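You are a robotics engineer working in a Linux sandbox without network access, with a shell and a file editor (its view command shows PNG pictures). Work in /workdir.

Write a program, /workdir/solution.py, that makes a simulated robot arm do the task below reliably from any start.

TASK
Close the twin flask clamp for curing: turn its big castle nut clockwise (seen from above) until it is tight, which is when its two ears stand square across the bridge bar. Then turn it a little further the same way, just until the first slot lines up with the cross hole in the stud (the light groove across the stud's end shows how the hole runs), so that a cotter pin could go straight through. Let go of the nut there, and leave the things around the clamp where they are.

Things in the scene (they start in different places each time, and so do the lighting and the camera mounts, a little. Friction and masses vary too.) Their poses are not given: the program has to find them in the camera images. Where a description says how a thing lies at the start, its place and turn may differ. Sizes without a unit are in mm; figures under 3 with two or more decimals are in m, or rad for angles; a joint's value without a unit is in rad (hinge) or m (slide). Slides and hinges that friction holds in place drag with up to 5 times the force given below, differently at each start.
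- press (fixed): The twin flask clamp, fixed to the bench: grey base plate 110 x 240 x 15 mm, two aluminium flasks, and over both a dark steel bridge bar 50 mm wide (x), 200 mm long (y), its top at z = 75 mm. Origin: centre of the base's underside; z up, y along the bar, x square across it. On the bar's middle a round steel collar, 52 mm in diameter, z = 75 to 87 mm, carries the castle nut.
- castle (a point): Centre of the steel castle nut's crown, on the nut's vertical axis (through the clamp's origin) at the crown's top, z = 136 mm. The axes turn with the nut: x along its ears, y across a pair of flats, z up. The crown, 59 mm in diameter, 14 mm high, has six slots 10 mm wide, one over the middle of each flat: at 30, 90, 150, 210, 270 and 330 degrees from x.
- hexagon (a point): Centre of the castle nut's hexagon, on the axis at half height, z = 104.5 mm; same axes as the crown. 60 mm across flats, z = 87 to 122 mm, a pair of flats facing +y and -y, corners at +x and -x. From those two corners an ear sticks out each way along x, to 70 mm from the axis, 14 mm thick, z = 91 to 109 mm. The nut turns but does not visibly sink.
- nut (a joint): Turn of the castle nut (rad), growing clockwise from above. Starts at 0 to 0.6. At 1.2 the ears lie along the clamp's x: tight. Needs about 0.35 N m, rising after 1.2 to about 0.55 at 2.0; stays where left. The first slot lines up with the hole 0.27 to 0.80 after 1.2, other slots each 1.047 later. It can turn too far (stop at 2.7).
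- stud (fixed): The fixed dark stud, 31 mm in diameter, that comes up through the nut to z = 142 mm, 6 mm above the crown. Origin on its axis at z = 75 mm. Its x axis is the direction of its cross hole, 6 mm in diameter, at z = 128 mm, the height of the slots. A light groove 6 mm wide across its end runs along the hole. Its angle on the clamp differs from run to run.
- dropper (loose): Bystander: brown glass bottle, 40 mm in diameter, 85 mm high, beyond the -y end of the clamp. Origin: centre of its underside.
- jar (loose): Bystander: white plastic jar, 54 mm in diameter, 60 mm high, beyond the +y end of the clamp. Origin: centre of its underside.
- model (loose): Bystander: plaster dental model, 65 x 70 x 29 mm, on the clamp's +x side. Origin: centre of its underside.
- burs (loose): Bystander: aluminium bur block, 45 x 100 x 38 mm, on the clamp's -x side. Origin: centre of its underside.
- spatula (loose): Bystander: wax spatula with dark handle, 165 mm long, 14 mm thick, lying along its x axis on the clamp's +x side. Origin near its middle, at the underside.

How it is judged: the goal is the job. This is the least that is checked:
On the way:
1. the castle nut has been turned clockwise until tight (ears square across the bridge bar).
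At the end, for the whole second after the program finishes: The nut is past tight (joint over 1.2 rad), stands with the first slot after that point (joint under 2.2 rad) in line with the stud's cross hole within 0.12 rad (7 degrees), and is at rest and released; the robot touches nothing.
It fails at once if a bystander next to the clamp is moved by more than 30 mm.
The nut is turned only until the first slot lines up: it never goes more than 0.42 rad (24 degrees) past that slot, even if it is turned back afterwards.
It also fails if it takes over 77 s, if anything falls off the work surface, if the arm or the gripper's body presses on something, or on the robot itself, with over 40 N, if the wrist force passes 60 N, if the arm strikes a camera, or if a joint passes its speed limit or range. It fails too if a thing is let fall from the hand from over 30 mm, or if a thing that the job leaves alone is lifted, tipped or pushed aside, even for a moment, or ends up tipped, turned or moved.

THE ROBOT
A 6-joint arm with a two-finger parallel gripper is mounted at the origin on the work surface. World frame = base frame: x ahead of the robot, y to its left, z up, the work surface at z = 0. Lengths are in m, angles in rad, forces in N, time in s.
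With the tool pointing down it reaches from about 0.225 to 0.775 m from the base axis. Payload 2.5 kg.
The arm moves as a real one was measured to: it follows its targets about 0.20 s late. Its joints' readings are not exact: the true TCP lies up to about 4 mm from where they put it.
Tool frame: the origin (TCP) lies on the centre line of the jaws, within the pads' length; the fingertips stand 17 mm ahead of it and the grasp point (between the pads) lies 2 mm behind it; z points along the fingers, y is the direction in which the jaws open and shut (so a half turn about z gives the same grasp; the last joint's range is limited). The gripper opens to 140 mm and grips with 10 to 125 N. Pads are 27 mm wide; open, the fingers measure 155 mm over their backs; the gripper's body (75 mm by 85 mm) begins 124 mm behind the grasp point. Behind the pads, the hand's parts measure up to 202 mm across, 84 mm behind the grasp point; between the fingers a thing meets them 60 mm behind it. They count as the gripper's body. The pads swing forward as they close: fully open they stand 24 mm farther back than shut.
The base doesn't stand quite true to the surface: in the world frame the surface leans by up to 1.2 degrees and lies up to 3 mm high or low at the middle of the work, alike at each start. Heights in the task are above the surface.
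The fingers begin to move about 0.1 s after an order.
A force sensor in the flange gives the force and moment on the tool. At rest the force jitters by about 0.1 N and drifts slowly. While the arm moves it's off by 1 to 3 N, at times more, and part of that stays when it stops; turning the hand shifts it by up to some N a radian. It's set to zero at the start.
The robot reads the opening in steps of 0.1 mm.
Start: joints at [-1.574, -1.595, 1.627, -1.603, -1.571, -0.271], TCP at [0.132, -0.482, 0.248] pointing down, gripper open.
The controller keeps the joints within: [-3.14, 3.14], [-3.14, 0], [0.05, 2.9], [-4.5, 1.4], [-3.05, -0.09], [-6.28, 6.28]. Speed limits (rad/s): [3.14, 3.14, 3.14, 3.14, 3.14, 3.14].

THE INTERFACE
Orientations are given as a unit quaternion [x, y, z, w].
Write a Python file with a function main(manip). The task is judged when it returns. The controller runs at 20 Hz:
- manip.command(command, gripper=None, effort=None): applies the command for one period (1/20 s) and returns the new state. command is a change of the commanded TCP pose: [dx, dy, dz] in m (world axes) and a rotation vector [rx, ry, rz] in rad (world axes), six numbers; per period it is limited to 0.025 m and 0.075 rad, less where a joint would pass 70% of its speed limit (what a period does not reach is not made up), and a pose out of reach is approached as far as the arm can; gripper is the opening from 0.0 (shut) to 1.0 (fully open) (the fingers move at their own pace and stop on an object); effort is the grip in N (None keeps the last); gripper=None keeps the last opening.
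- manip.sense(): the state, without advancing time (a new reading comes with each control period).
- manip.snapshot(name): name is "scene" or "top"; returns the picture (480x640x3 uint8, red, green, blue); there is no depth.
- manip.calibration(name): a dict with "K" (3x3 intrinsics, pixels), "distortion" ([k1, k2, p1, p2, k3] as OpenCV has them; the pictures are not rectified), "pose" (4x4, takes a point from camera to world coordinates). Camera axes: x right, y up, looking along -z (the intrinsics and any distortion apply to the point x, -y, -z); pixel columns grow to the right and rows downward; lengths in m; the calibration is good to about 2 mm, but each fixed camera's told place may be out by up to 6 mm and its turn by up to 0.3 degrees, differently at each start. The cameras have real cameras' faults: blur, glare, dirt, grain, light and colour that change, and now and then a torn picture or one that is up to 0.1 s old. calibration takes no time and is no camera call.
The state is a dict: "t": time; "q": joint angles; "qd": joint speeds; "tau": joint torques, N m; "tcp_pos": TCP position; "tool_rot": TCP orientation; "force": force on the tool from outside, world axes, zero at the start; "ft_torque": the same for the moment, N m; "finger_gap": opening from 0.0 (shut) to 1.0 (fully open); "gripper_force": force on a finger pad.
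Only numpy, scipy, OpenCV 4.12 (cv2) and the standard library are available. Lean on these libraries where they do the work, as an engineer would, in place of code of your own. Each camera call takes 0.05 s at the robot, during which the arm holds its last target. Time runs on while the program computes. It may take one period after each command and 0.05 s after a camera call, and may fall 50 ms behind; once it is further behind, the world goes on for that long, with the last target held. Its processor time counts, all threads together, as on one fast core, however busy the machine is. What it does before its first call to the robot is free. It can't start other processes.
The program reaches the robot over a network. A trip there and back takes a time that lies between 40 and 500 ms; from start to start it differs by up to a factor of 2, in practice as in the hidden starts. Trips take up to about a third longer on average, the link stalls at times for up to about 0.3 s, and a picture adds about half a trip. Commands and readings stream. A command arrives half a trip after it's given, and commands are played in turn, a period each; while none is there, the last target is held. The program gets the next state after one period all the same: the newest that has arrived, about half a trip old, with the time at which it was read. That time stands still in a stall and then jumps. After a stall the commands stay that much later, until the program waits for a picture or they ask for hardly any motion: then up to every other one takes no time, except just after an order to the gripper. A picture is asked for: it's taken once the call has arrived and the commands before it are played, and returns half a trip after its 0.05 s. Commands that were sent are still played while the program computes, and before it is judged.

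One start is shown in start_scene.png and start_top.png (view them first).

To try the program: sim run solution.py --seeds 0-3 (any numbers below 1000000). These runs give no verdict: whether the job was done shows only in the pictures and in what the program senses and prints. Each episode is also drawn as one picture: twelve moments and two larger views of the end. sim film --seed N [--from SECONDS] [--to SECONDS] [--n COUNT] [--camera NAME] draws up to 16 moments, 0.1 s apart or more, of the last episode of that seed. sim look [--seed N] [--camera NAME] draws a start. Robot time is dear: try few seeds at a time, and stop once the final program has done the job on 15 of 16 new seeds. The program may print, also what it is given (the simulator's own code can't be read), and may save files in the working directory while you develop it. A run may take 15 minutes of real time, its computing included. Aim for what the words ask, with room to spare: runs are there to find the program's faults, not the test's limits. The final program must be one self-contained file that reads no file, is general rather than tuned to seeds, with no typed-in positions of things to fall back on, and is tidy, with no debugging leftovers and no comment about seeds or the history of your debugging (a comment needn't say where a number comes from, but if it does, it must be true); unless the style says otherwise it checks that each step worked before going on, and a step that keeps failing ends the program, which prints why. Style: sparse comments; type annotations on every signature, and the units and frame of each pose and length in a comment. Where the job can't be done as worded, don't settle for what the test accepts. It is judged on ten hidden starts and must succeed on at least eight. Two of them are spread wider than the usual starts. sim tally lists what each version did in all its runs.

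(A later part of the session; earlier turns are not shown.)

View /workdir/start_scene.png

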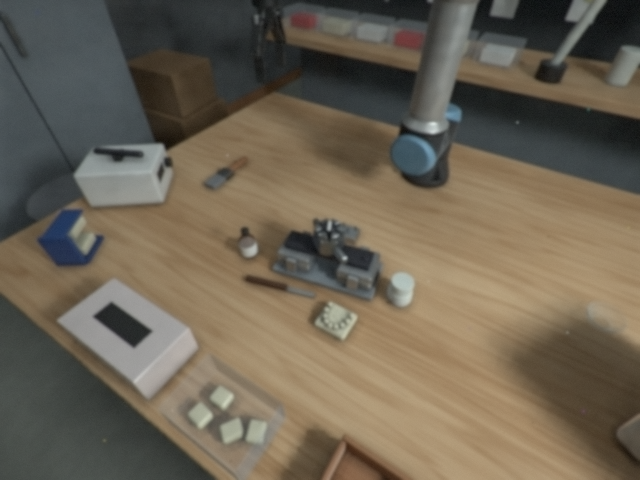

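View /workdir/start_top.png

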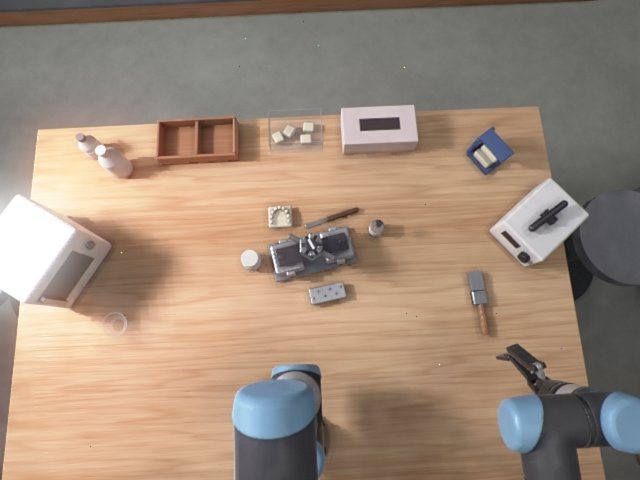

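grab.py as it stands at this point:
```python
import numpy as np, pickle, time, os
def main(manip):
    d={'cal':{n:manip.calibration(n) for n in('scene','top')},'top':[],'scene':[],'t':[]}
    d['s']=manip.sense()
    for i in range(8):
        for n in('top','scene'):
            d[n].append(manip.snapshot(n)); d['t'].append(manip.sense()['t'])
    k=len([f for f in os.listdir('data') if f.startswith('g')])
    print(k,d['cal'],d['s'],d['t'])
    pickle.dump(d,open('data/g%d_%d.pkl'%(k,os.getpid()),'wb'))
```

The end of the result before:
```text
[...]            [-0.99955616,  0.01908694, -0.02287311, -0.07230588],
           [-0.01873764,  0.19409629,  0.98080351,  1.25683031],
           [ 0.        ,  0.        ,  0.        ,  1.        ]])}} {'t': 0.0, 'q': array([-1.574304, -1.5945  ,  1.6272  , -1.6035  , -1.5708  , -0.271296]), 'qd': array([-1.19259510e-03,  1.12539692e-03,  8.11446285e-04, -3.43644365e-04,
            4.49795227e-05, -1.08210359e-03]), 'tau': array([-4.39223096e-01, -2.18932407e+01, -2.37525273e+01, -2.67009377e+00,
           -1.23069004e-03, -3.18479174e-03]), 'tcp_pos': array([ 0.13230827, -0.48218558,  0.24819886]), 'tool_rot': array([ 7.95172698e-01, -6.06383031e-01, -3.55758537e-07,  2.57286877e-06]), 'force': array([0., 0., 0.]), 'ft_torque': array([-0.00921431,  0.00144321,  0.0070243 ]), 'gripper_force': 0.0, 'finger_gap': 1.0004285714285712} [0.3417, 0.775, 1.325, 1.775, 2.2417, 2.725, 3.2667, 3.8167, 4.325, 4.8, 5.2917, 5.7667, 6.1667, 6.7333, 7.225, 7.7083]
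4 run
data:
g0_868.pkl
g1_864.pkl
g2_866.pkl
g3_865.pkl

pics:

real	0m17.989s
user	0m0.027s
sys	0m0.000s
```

```bash
cd /workdir; cat > view.py <<'E'
import pickle,glob,cv2,numpy as np
def proj(c,P):
    T=np.linalg.inv(c['pose']); p=(P@T[:3,:3].T+T[:3,3])*[1,-1,-1]
    return cv2.projectPoints(p,np.zeros(3),np.zeros(3),c['K'],c['distortion'])[0][:,0]
rows=[]
for f in sorted(glob.glob('data/g*.pkl')):
    d=pickle.load(open(f,'rb')); r=[]
    for n in('top','scene'):
        u,v=proj(d['cal'][n],np.array([[.5,0,.08]]))[0].astype(int)
        r.append(d[n][0])
    rows.append(np.hstack(r))
cv2.imwrite('pics/a.png',np.vstack(rows)[...,::-1])
E
python3 view.py
```

View /workdir/pics/a.png

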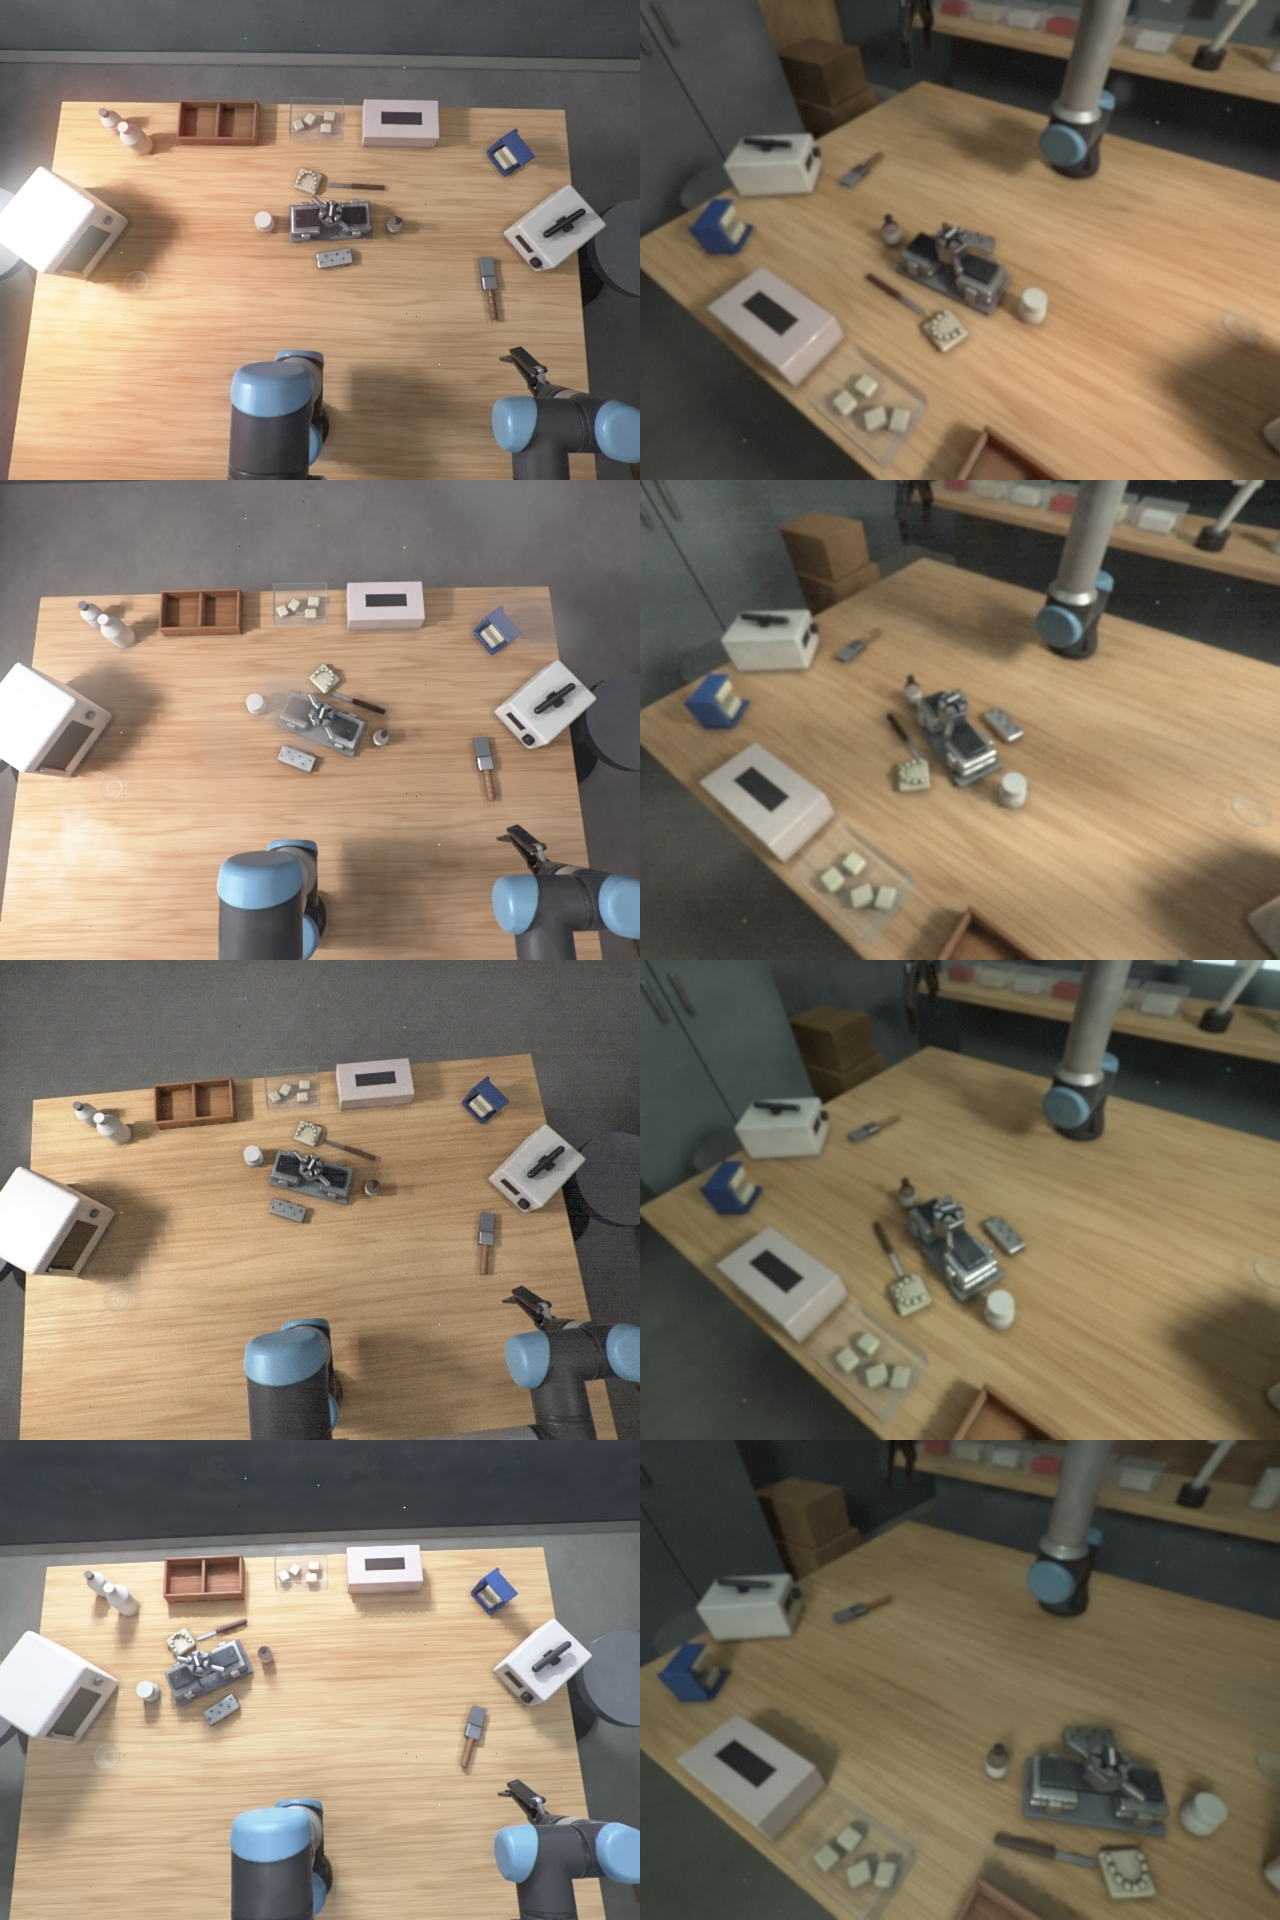

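```bash
cd /workdir; cat > view2.py <<'E'
import pickle,glob,cv2,numpy as np
C=[((331,212),(310,240)),((321,232),(313,225)),((311,205),(308,252)),((203,222),(466,322))]
rows=[];rows2=[]
for f,c in zip(sorted(glob.glob('data/g*.pkl')),C):
    d=pickle.load(open(f,'rb')); r=[]
    for n,(u,v) in zip(('top','scene'),c):
        a=np.array(d[n]).astype(np.float32)
        for im in (a[0],a.mean(0)):
            r.append(cv2.resize(im[v-24:v+24,u-24:u+24],None,fx=9,fy=9,interpolation=cv2.INTER_CUBIC))
        print(n,[np.round(cv2.phaseCorrelate(a[0,...,1].copy(),x[...,1].copy())[0],2) for x in a[1:]],a.std(0).mean(),a.mean((1,2,3)))
    rows.append(np.hstack(r))
    u,v=c[0]; rows2.append(cv2.resize(np.mean(d['top'],0)[v-40:v+45,u-55:u+55],None,fx=8,fy=8,interpolation=cv2.INTER_CUBIC))
cv2.imwrite('pics/a.png',np.vstack(rows)[...,::-1].clip(0,255))
cv2.imwrite('pics/b.png',np.vstack([np.hstack(rows2[:2]),np.hstack(rows2[2:])])[...,::-1].clip(0,255))
E
python3 view2.py
```

View /workdir/pics/a.png

View /workdir/pics/b.png

```text
top [array([ 0.01, -0.  ]), array([ 0.01, -0.  ]), array([ 0.01, -0.01]), array([ 0., -0.]), array([ 0.  , -0.01]), array([0., 0.]), array([-0., -0.])] 1.7112755 [131.77354 136.17003 132.22954 133.4042  133.50383 133.44142 135.53949
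 133.51181]
scene [array([-0., -0.]), array([-0., -0.]), array([-0.,  0.]), array([-0.01,  0.01]), array([-0., -0.]), array([-0., -0.]), array([ 0.01, -0.01])] 1.961664 [103.42831  103.764496 103.572    103.35243  103.56002  103.54844
 103.38811  103.47328 ]
top [array([-0., -0.]), array([-0.,  0.]), array([0., 0.]), array([0.01, 0.  ]), array([ 0.01, -0.  ]), array([ 0., -0.]), array([-0.  , -0.01])] 2.0615866 [141.75806 141.76086 141.76059 140.44751 145.56657 144.03363 141.7584
 138.70007]
scene [array([-0.  ,  0.01]), array([-0.01, -0.02]), array([-0.01,  0.  ]), array([-0.01, -0.  ]), array([-0.01, -0.  ]), array([0.  , 0.01]), array([-0.01,  0.01])] 7.1830816 [111.06169  111.12587  111.297775 110.97768  111.460144 111.35169
 111.46466  111.2801  ]
top [array([-0.  , -0.01]), array([-0.  , -0.02]), array([-0., -0.]), array([-0.02, -0.01]), array([0.01, 0.  ]), array([ 0.  , -0.01]), array([0.01, 0.01])] 4.23204 [123.54787  123.81768  124.3779   130.56523  124.40692  124.41707
 123.4809   119.290306]
scene [array([ 0.01, -0.01]), array([-0.,  0.]), array([ 0.01, -0.  ]), array([-0.  ,  0.01]), array([-0., -0.]), array([0.01, 0.  ]), array([ 0.02, -0.  ])] 1.8186369 [94.250244 94.280556 94.28177  94.355034 94.320854 94.453705 94.37794
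 94.43066 ]
top [array([ 0.01, -0.01]), array([ 0.  , -0.01]), array([-0.,  0.]), array([0., 0.]), array([ 0.  , -0.01]), array([ 0., -0.]), array([ 0.01, -0.  ])] 2.478069 [144.65126 140.12514 139.44489 143.73212 147.41534 143.73903 143.73389
 143.74048]
scene [array([-0.01,  0.  ]), array([ 0., -0.]), array([-0., -0.]), array([0., 0.]), array([-0.  ,  0.01]), array([-0.01,  0.01]), array([-0.,  0.])] 1.9616144 [83.356674 83.41478  83.345    83.464676 83.45892  83.15104  83.336754
 83.96776 ]
[ WARN:0@0.820] global loadsave.cpp:1063 imwrite_ Unsupported depth image for selected encoder is fallbacked to CV_8U.
```

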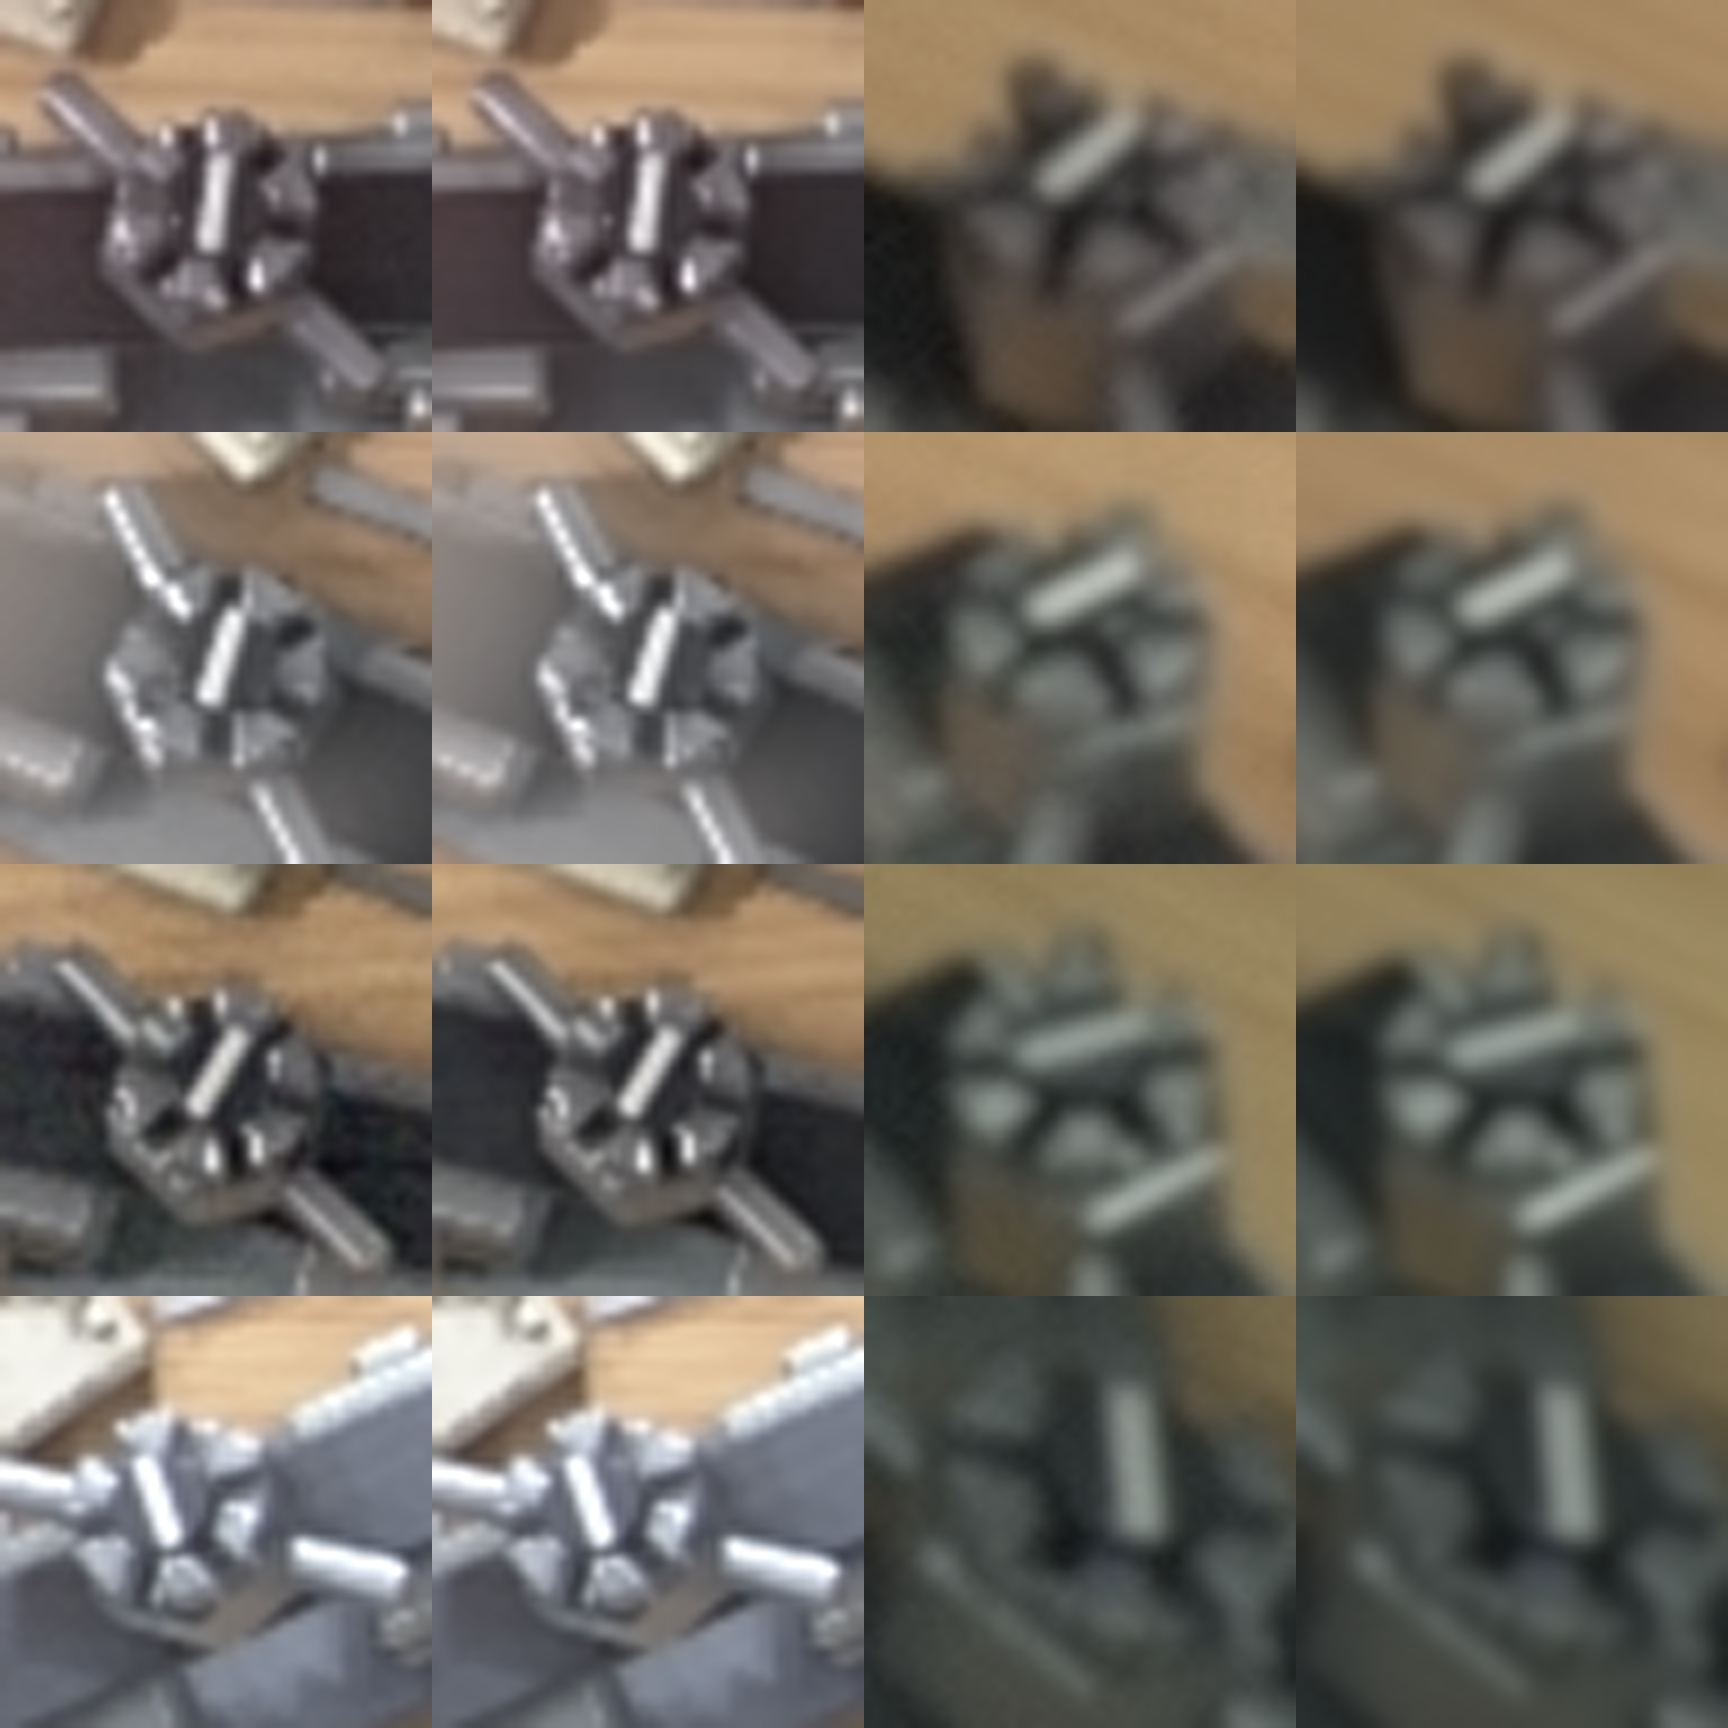

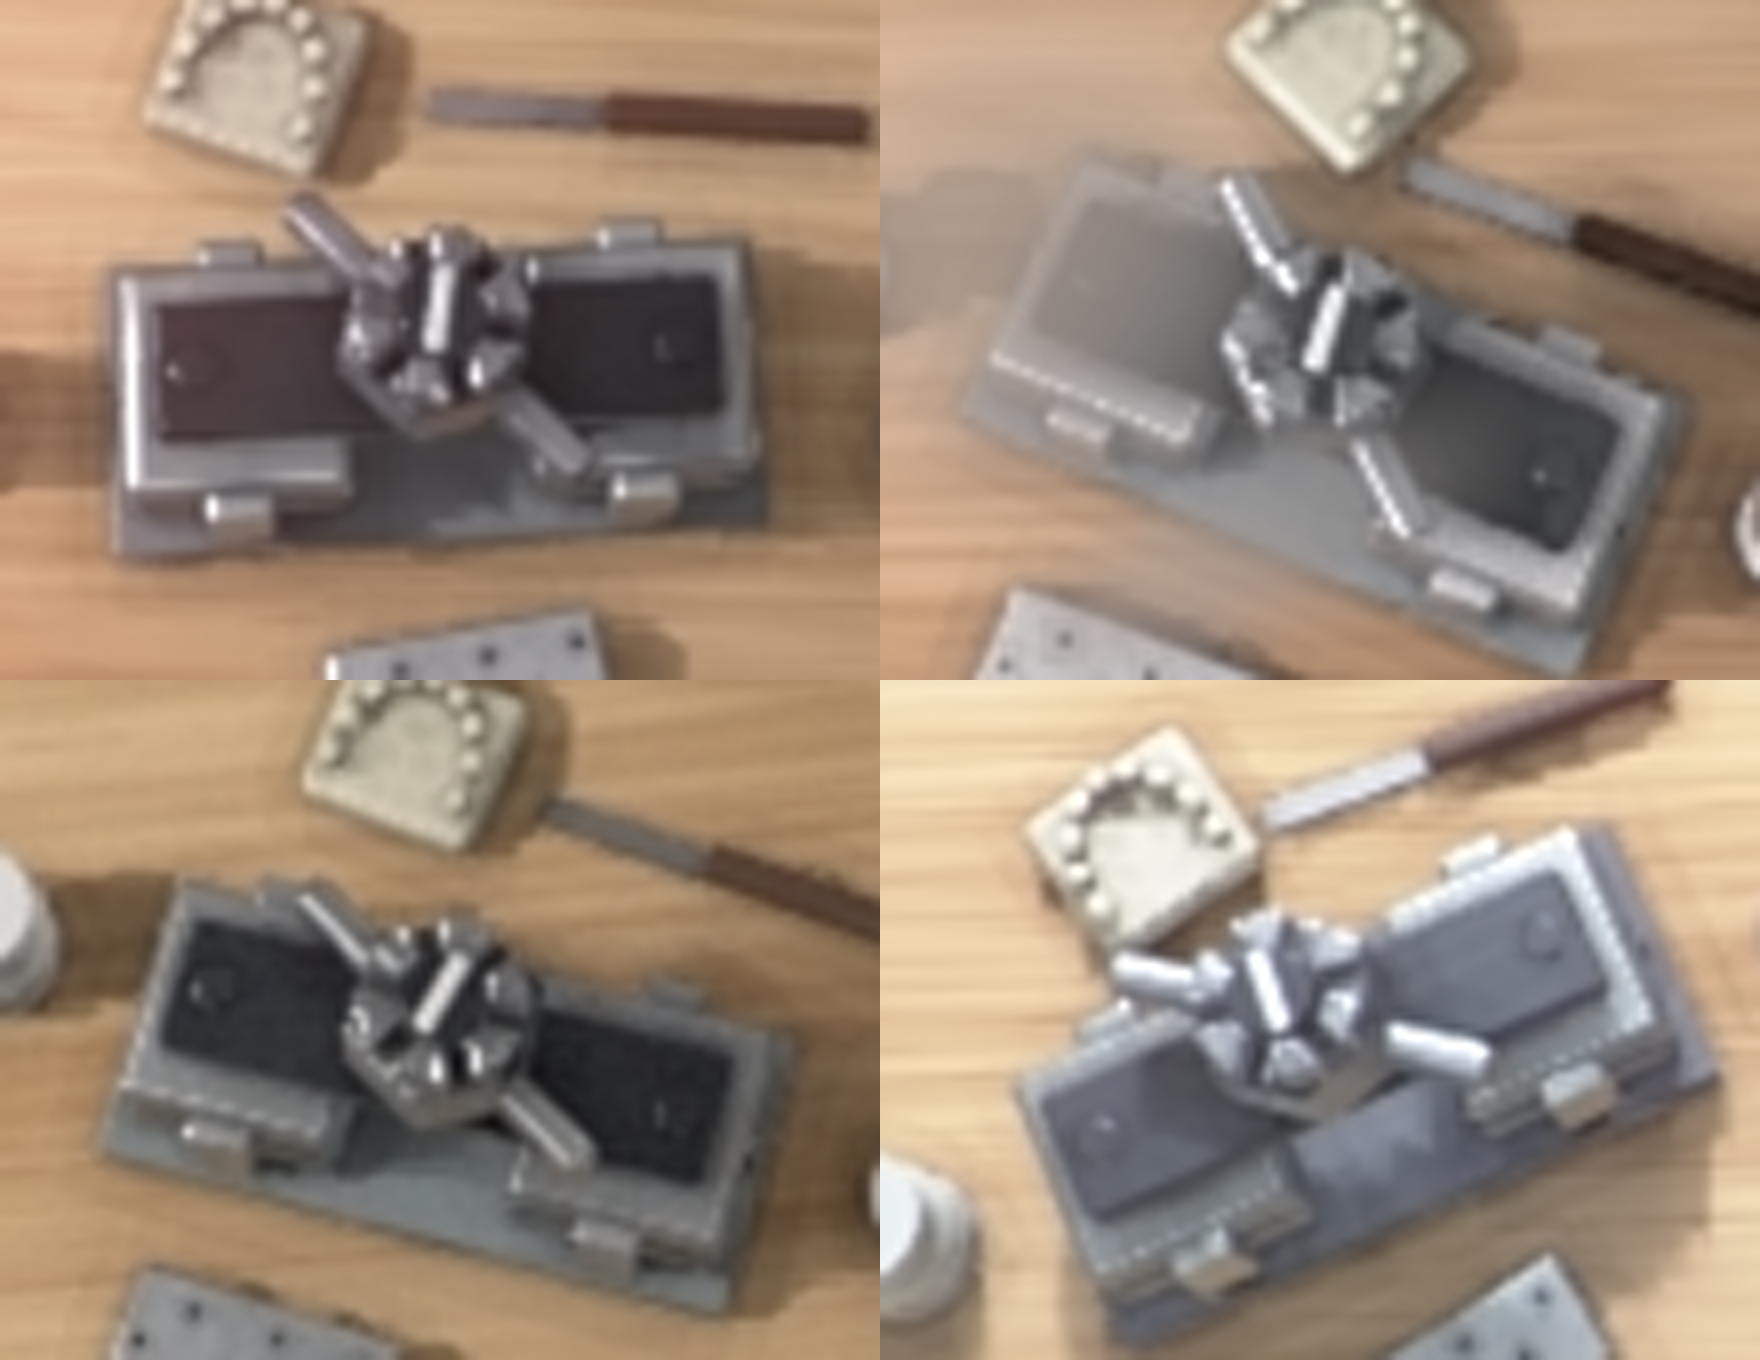

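```bash
cd /workdir; cat > grab.py <<'E'
import pickle, os
def main(manip):
    d={'cal':{n:manip.calibration(n) for n in('scene','top')},'top':[],'scene':[]}
    for i in range(3):
        for n in('top','scene'): d[n].append(manip.snapshot(n))
    f='data/h_%d.pkl'%os.getpid(); print(f)
    pickle.dump(d,open(f,'wb'))
E
sim run grab.py --seeds 4-11 | grep -v peaks
cat > vis.py <<'E'
from dataclasses import dataclass
import cv2
import numpy as np
from scipy.optimize import least_squares
from scipy.special import ndtr

CAMERAS = ("top", "scene")

# Heights above the work surface and sizes, m.
Z_FLASKS = 0.055
Z_EARS = 0.102
Z_CROWN = 0.136
Z_STUD = 0.142
STUD_RADIUS = 0.0155
GROOVE_WIDTH = 0.006
FLATS = 0.060

# Nut angles, rad.
TIGHT = 1.2
SLOT_PITCH = np.pi / 3


class Failure(Exception):
    """A step could not be done."""


def wrap(angle: float, period: float) -> float:
    return (angle + period / 2) % period - period / 2


def heading(yaw: float) -> np.ndarray:
    """Horizontal unit vector (x, y), world frame; yaw in rad, anticlockwise from x."""
    return np.array([np.cos(yaw), np.sin(yaw)])


@dataclass
class View:
    image: np.ndarray
    calibration: dict

    @property
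    def eye(self) -> np.ndarray:
        """Camera position, m, world frame."""
        return self.calibration["pose"][:3, 3]

    def sample(self, x: np.ndarray, y: np.ndarray, z: float) -> np.ndarray:
        """Colours seen at a 2-D array of points (m, world frame)."""
        cal = self.calibration
        points = np.stack([x, y, np.full_like(x, z)], -1).reshape(-1, 3)
        local = (points - self.eye) @ cal["pose"][:3, :3] * [1, -1, -1]
        pixels = cv2.projectPoints(local, np.zeros(3), np.zeros(3), cal["K"], cal["distortion"])[0]
        pixels = pixels.reshape(*x.shape, 2).astype(np.float32)
        return cv2.remap(self.image, pixels, None, cv2.INTER_CUBIC, borderMode=cv2.BORDER_REPLICATE)


def grid(half: float, step: float) -> tuple[np.ndarray, np.ndarray]:
    """Square grid of x and y offsets, m."""
    ticks = np.arange(-round(half / step), round(half / step) + 1) * step
    return np.meshgrid(ticks, ticks, indexing="ij")


def turned(x: np.ndarray, y: np.ndarray, yaw: float) -> tuple[np.ndarray, np.ndarray]:
    """Coordinates (m) in axes that are turned by yaw (rad)."""
    c, s = heading(yaw)
    return c * x + s * y, c * y - s * x


def clamp_candidates(views: list[View], count: int = 5) -> list[tuple[np.ndarray, float]]:
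    """Dark, colourless patches of the clamp's size: centre (m) and yaw (rad), world frame."""
    step = 0.005
    x, y = np.meshgrid(np.arange(0.1, 0.95, step), np.arange(-0.65, 0.65, step), indexing="ij")
    metal = np.zeros(x.shape, np.float32)
    for view in views:
        rgb = view.sample(x, y, Z_FLASKS)
        light = rgb.sum(-1) + 10
        warmth = (rgb[..., 0] - rgb[..., 2]) / light
        metal += np.clip(1 - warmth / np.median(warmth), 0, 0.7)
        metal += np.clip(1 - light / np.median(light), 0, 0.5)
    yaws = np.radians(np.arange(-90, 90, 3))
    scores = []
    for yaw in yaws:
        u, v = np.abs(turned(*grid(0.18, step), yaw))
        inside = (u < 0.05) & (v < 0.118)
        around = (u < 0.085) & (v < 0.15) & ((u > 0.06) | (v > 0.125))
        scores.append(cv2.filter2D(metal, -1, inside / inside.sum() - around / around.sum()))
    best, best_yaw = np.max(scores, 0), yaws[np.argmax(scores, 0)]
    found = []
    for _ in range(count):
        i = np.unravel_index(best.argmax(), best.shape)
        found.append((np.array([x[i], y[i]]), best_yaw[i], best[i]))
        best[np.hypot(x - x[i], y - y[i]) < 0.06] = -np.inf
    return found


@dataclass
class Groove:
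    centre: np.ndarray  # m, world frame, where this camera sees it at the stud's height
    yaw: float  # rad, world frame
    match: float


def groove_shape(x: np.ndarray, y: np.ndarray, yaw: float, blur: float) -> np.ndarray:
    """Brightness (0 to 1) of the blurred groove at offsets (m) from its centre."""
    u, v = turned(x, y, yaw)
    across = ndtr((v + GROOVE_WIDTH / 2) / blur) - ndtr((v - GROOVE_WIDTH / 2) / blur)
    return across * ndtr((STUD_RADIUS - 0.001 - np.abs(u)) / blur)


def find_groove(view: View, near: np.ndarray) -> Groove:
    """The light groove on the stud's end, sought around a point (m, world frame)."""
    step, reach = 0.001, 0.03
    dx, dy = grid(STUD_RADIUS + 0.002, step)
    x, y = grid(reach + dx.max(), step)
    grey = view.sample(near[0] + x, near[1] + y, Z_STUD).mean(-1)
    disc = (np.hypot(dx, dy) < STUD_RADIUS + 0.002).astype(np.float32)
    yaws = np.radians(np.arange(-90, 90, 5))
    scores = np.nan_to_num([
        cv2.matchTemplate(grey, groove_shape(dx, dy, yaw, 0.0017).astype(np.float32),
                          cv2.TM_CCOEFF_NORMED, mask=disc) for yaw in yaws], posinf=0)
    k, i, j = np.unravel_index(scores.argmax(), scores.shape)
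    centre = near + np.array([i, j]) * step - reach

    grey = view.sample(centre[0] + dx, centre[1] + dy, Z_STUD).mean(-1)
    u, v = turned(dx, dy, yaws[k])
    def fit(use):
        def residual(p: np.ndarray) -> np.ndarray:
            shape = groove_shape(dx - p[0] / 1000, dy - p[1] / 1000, p[2], p[3] / 1000)
            return (p[4] + p[5] * shape - grey)[use]
        contrast = np.ptp(grey[use]) + 1
        return least_squares(residual, [0, 0, yaws[k], 1.7, grey[use].min(), contrast], loss="soft_l1", f_scale=0.08*contrast, x_scale='jac',max_nfev=30).x
    p = fit((np.abs(u)<0.0175)&(np.abs(v)<0.008))
    p2 = fit((np.abs(u)<0.0115)&(np.abs(v)<0.007))
    g= Groove(centre + p[:2] / 1000, p[2], scores[k, i, j]); g.p=p; g.p2=p2
    return g


def ear_scores(view: View, centre: np.ndarray, yaws: np.ndarray) -> np.ndarray:
    """Strength of the ears' side edges for each nut yaw (rad) about centre (m), world frame."""
    along, across = np.meshgrid(np.arange(0.040, 0.067, 0.002), np.arange(-0.014, 0.0141, 0.001), indexing="ij")
    sight = (centre - view.eye[:2]) / (view.eye[2] - Z_EARS)
    scores = np.zeros(len(yaws))
    for k, yaw in enumerate(yaws):
        half = 0.0062 + 0.005 * abs(sight @ heading(yaw + np.pi / 2))
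        for side in (-1, 1):
            x, y = turned(side * along, across, -yaw)
            rgb = np.log(view.sample(centre[0] + x, centre[1] + y, Z_EARS).clip(0) + 20)
            slope = np.linalg.norm(np.gradient(np.median(rgb, 0), axis=0), axis=-1)
            weight = np.exp(-0.5 * ((np.abs(across[0]) - half) / 0.0015) ** 2)
            scores[k] += np.sqrt(slope) @ weight / weight.sum()
    return scores


def slot_phase(view: View, centre: np.ndarray) -> complex:
    angle, radius = np.meshgrid(np.radians(np.arange(0, 360, 2.0)), np.arange(0.020, 0.0275, 0.001))
    rgb = view.sample(centre[0] + radius * np.cos(angle), centre[1] + radius * np.sin(angle), Z_CROWN)
    ring = np.log(rgb.mean(-1).clip(0) + 20)
    return np.mean(ring * np.exp(6j * angle))
E
cat > tv.py <<'E'
import pickle,glob,time
from vis import *
D=np.degrees
tiles=[]
for f in sorted(glob.glob('data/[gh]*.pkl')):
    d=pickle.load(open(f,'rb'))
    t=time.process_time()
    V=[View(np.median(d[n][:3],0).astype(np.float32),d['cal'][n]) for n in CAMERAS]
    C=clamp_candidates(V)
    c,yaw,_=C[0]
    G=[find_groove(v,c) for v in V]
    yaws=yaw+np.radians(np.arange(-90,90,1.))
    S=[ear_scores(v,g.centre,yaws) for v,g in zip(V,G)]
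    P=[slot_phase(v,g.centre) for v,g in zip(V,G)]
    e=yaws[S[0].argmax()]
    print(f[5:],c.round(3),round(D(yaw)),np.round([k[2] for k in C[:3]],2),'off',*[((g.centre-c)*1e3).round(1) for g in G],'m',*[round(float(g.match),2) for g in G],'gy',*[(round(D(g.yaw),1).item(),round(D(g.p2[2]),1).item()) for g in G],'\n     ear',[round(D(yaws[s.argmax()]-yaw)) for s in S],'slot-ear',[(round(D(wrap(np.angle(p)/6-e,SLOT_PITCH)),1).item(),round(abs(p),2).item()) for p in P],'other',[[round(float(find_groove(v,k[0]).match),2) for v in V] for k in C[1:4]],round(time.process_time()-t,2))
    for v,g in zip(V,G):
        x,y=grid(0.08,0.0005); im=v.sample(g.centre[0]-x,g.centre[1]-y,Z_EARS).clip(0,255).astype(np.uint8)
        for s in(-1,1):
            for o in (-14,14):
                a=np.array([160,160])-s*heading(e)[::-1]*80+o*heading(e+np.pi/2)[::-1];b=a-s*heading(e)[::-1]*60
                cv2.line(im,tuple(a.round().astype(int).tolist()),tuple(b.round().astype(int).tolist()),(0,255,0))
        tiles.append(im)
cv2.imwrite('pics/a.png',np.vstack([np.hstack(tiles[i:i+6]) for i in range(0,len(tiles)-5,6)])[...,::-1])
E
python3 tv.py
```

View /workdir/pics/a.png

```text
seed 4: ran (5.15 s)
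  printed:
    data/h_4221.pkl
seed 5: ran (5.65 s)
  printed:
    data/h_4220.pkl
seed 6: ran (4.88 s)
  printed:
    data/h_4224.pkl
seed 7: ran (4.08 s)
  printed:
    data/h_4223.pkl
seed 8: ran (4.51 s)
  printed:
    data/h_5382.pkl
seed 9: ran (5.58 s)
  printed:
    data/h_5412.pkl
seed 10: ran (4.58 s)
  printed:
    data/h_5439.pkl
seed 11: ran (5.36 s)
  printed:
    data/h_5469.pkl
8 run
g0_868.pkl [ 0.565 -0.065] 0 [1.35 1.18 1.06] off [ 4.5 -7.2] [ 3.  -1.7] m 0.95 0.87 gy (-6.6, -6.7) (-4.6, -5.9) 
     ear [47, 48] slot-ear [(0.1, 0.15), (-3.7, 0.06)] other [[0.71, 0.42], [0.62, 0.56], [0.19, 0.78]] 1.33
g1_864.pkl [ 0.525 -0.075] -30 [1.25 1.14 1.  ] off [ 0.6 -0.5] [-12.1  -4.1] m 0.93 0.88 gy (-19.3, -18.9) (-16.7, -17.8) 
     ear [55, 54] slot-ear [(0.0, 0.14), (-4.7, 0.05)] other [[0.69, 0.36], [0.51, 0.66], [0.63, 0.53]] 1.4
g2_866.pkl [ 0.61  -0.055] -24 [1.46 1.26 1.12] off [1.7 1.2] [-6.   6.6] m 0.93 0.84 gy (-34.7, -35.1) (-33.7, -34.2) 
     ear [63, 61] slot-ear [(-1.1, 0.16), (-2.5, 0.09)] other [[0.64, 0.47], [0.6, 0.48], [0.67, 0.76]] 1.68
g3_865.pkl [0.56 0.26] 21 [1.31 1.09 1.05] off [12.1 13.1] [14.9  2.8] m 0.89 0.95 gy (19.6, 19.7) (19.3, 20.1) 
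     ear [52, 56] slot-ear [(0.5, 0.16), (0.2, 0.07)] other [[0.52, 0.4], [0.54, 0.44], [0.43, 0.69]] 1.42
h_4220.pkl [0.5  0.08] -12 [1.32 1.14 1.04] off [11.7 -1.8] [10.5 -3.2] m 0.94 0.89 gy (-25.2, -25.5) (-23.2, -24.3) 
     ear [67, 66] slot-ear [(0.4, 0.16), (0.5, 0.1)] other [[0.62, 0.44], [0.62, 0.6], [0.34, 0.68]] 1.39
h_4221.pkl [0.52  0.045] -27 [1.32 1.1  1.01] off [-0.2  3.5] [-2.9  3.9] m 0.95 0.88 gy (-32.6, -32.2) (-30.1, -30.8) 
     ear [44, 46] slot-ear [(0.3, 0.18), (-4.6, 0.05)] other [[0.58, 0.53], [0.68, 0.52], [0.52, 0.66]] 1.49
h_4223.pkl [0.47 0.1 ] -15 [1.35 1.21 1.1 ] off [-1.2  0.2] [-5.   3.1] m 0.94 0.9 gy (-4.8, -4.7) (-5.2, -5.3) 
     ear [43, 43] slot-ear [(-0.1, 0.17), (-3.5, 0.05)] other [[0.76, 0.39], [0.78, 0.38], [0.38, 0.62]] 1.38
h_4224.pkl [0.495 0.025] -6 [1.25 1.2  1.08] off [0.6 1. ] [3.  2.7] m 0.93 0.84 gy (-12.3, -11.9) (-11.0, -11.7) 
     ear [45, 46] slot-ear [(0.7, 0.19), (-1.0, 0.07)] other [[0.51, 0.43], [0.52, 0.61], [0.6, 0.77]] 1.37
h_5382.pkl [0.405 0.29 ] 15 [1.2  1.19 1.15] off [ 7.7 12. ] [10.2 12.5] m 0.88 0.82 gy (11.3, 11.1) (9.5, 9.9) 
     ear [66, -21] slot-ear [(-0.8, 0.2), (-4.2, 0.06)] other [[0.49, 0.38], [0.2, 0.72], [0.58, 0.52]] 1.39
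h_5412.pkl [ 0.515 -0.11 ] 15 [1.28 1.23 1.1 ] off [ 9.6 -3.7] [ 1.  -2.4] m 0.84 0.89 gy (25.9, 25.8) (27.6, 27.2) 
     ear [66, 22] slot-ear [(0.5, 0.16), (1.8, 0.07)] other [[0.64, 0.44], [0.54, 0.51], [0.43, 0.39]] 1.47
h_5439.pkl [ 0.51  -0.125] -24 [1.28 1.14 1.08] off [-1.5 -4.5] [-0.8  1.9] m 0.95 0.85 gy (-8.8, -8.5) (-8.3, -8.3) 
     ear [60, -73] slot-ear [(0.2, 0.17), (-5.9, 0.04)] other [[0.76, 0.4], [0.22, 0.73], [0.55, 0.46]] 1.3
h_5469.pkl [ 0.425 -0.12 ] -30 [1.27 1.14 1.07] off [-5.3  6. ] [1.1 5.8] m 0.9 0.78 gy (-36.2, -35.4) (-33.9, -35.1) 
     ear [42, 42] slot-ear [(0.1, 0.14), (-3.3, 0.05)] other [[0.49, 0.47], [0.71, 0.54], [0.44, 0.39]] 1.85
```

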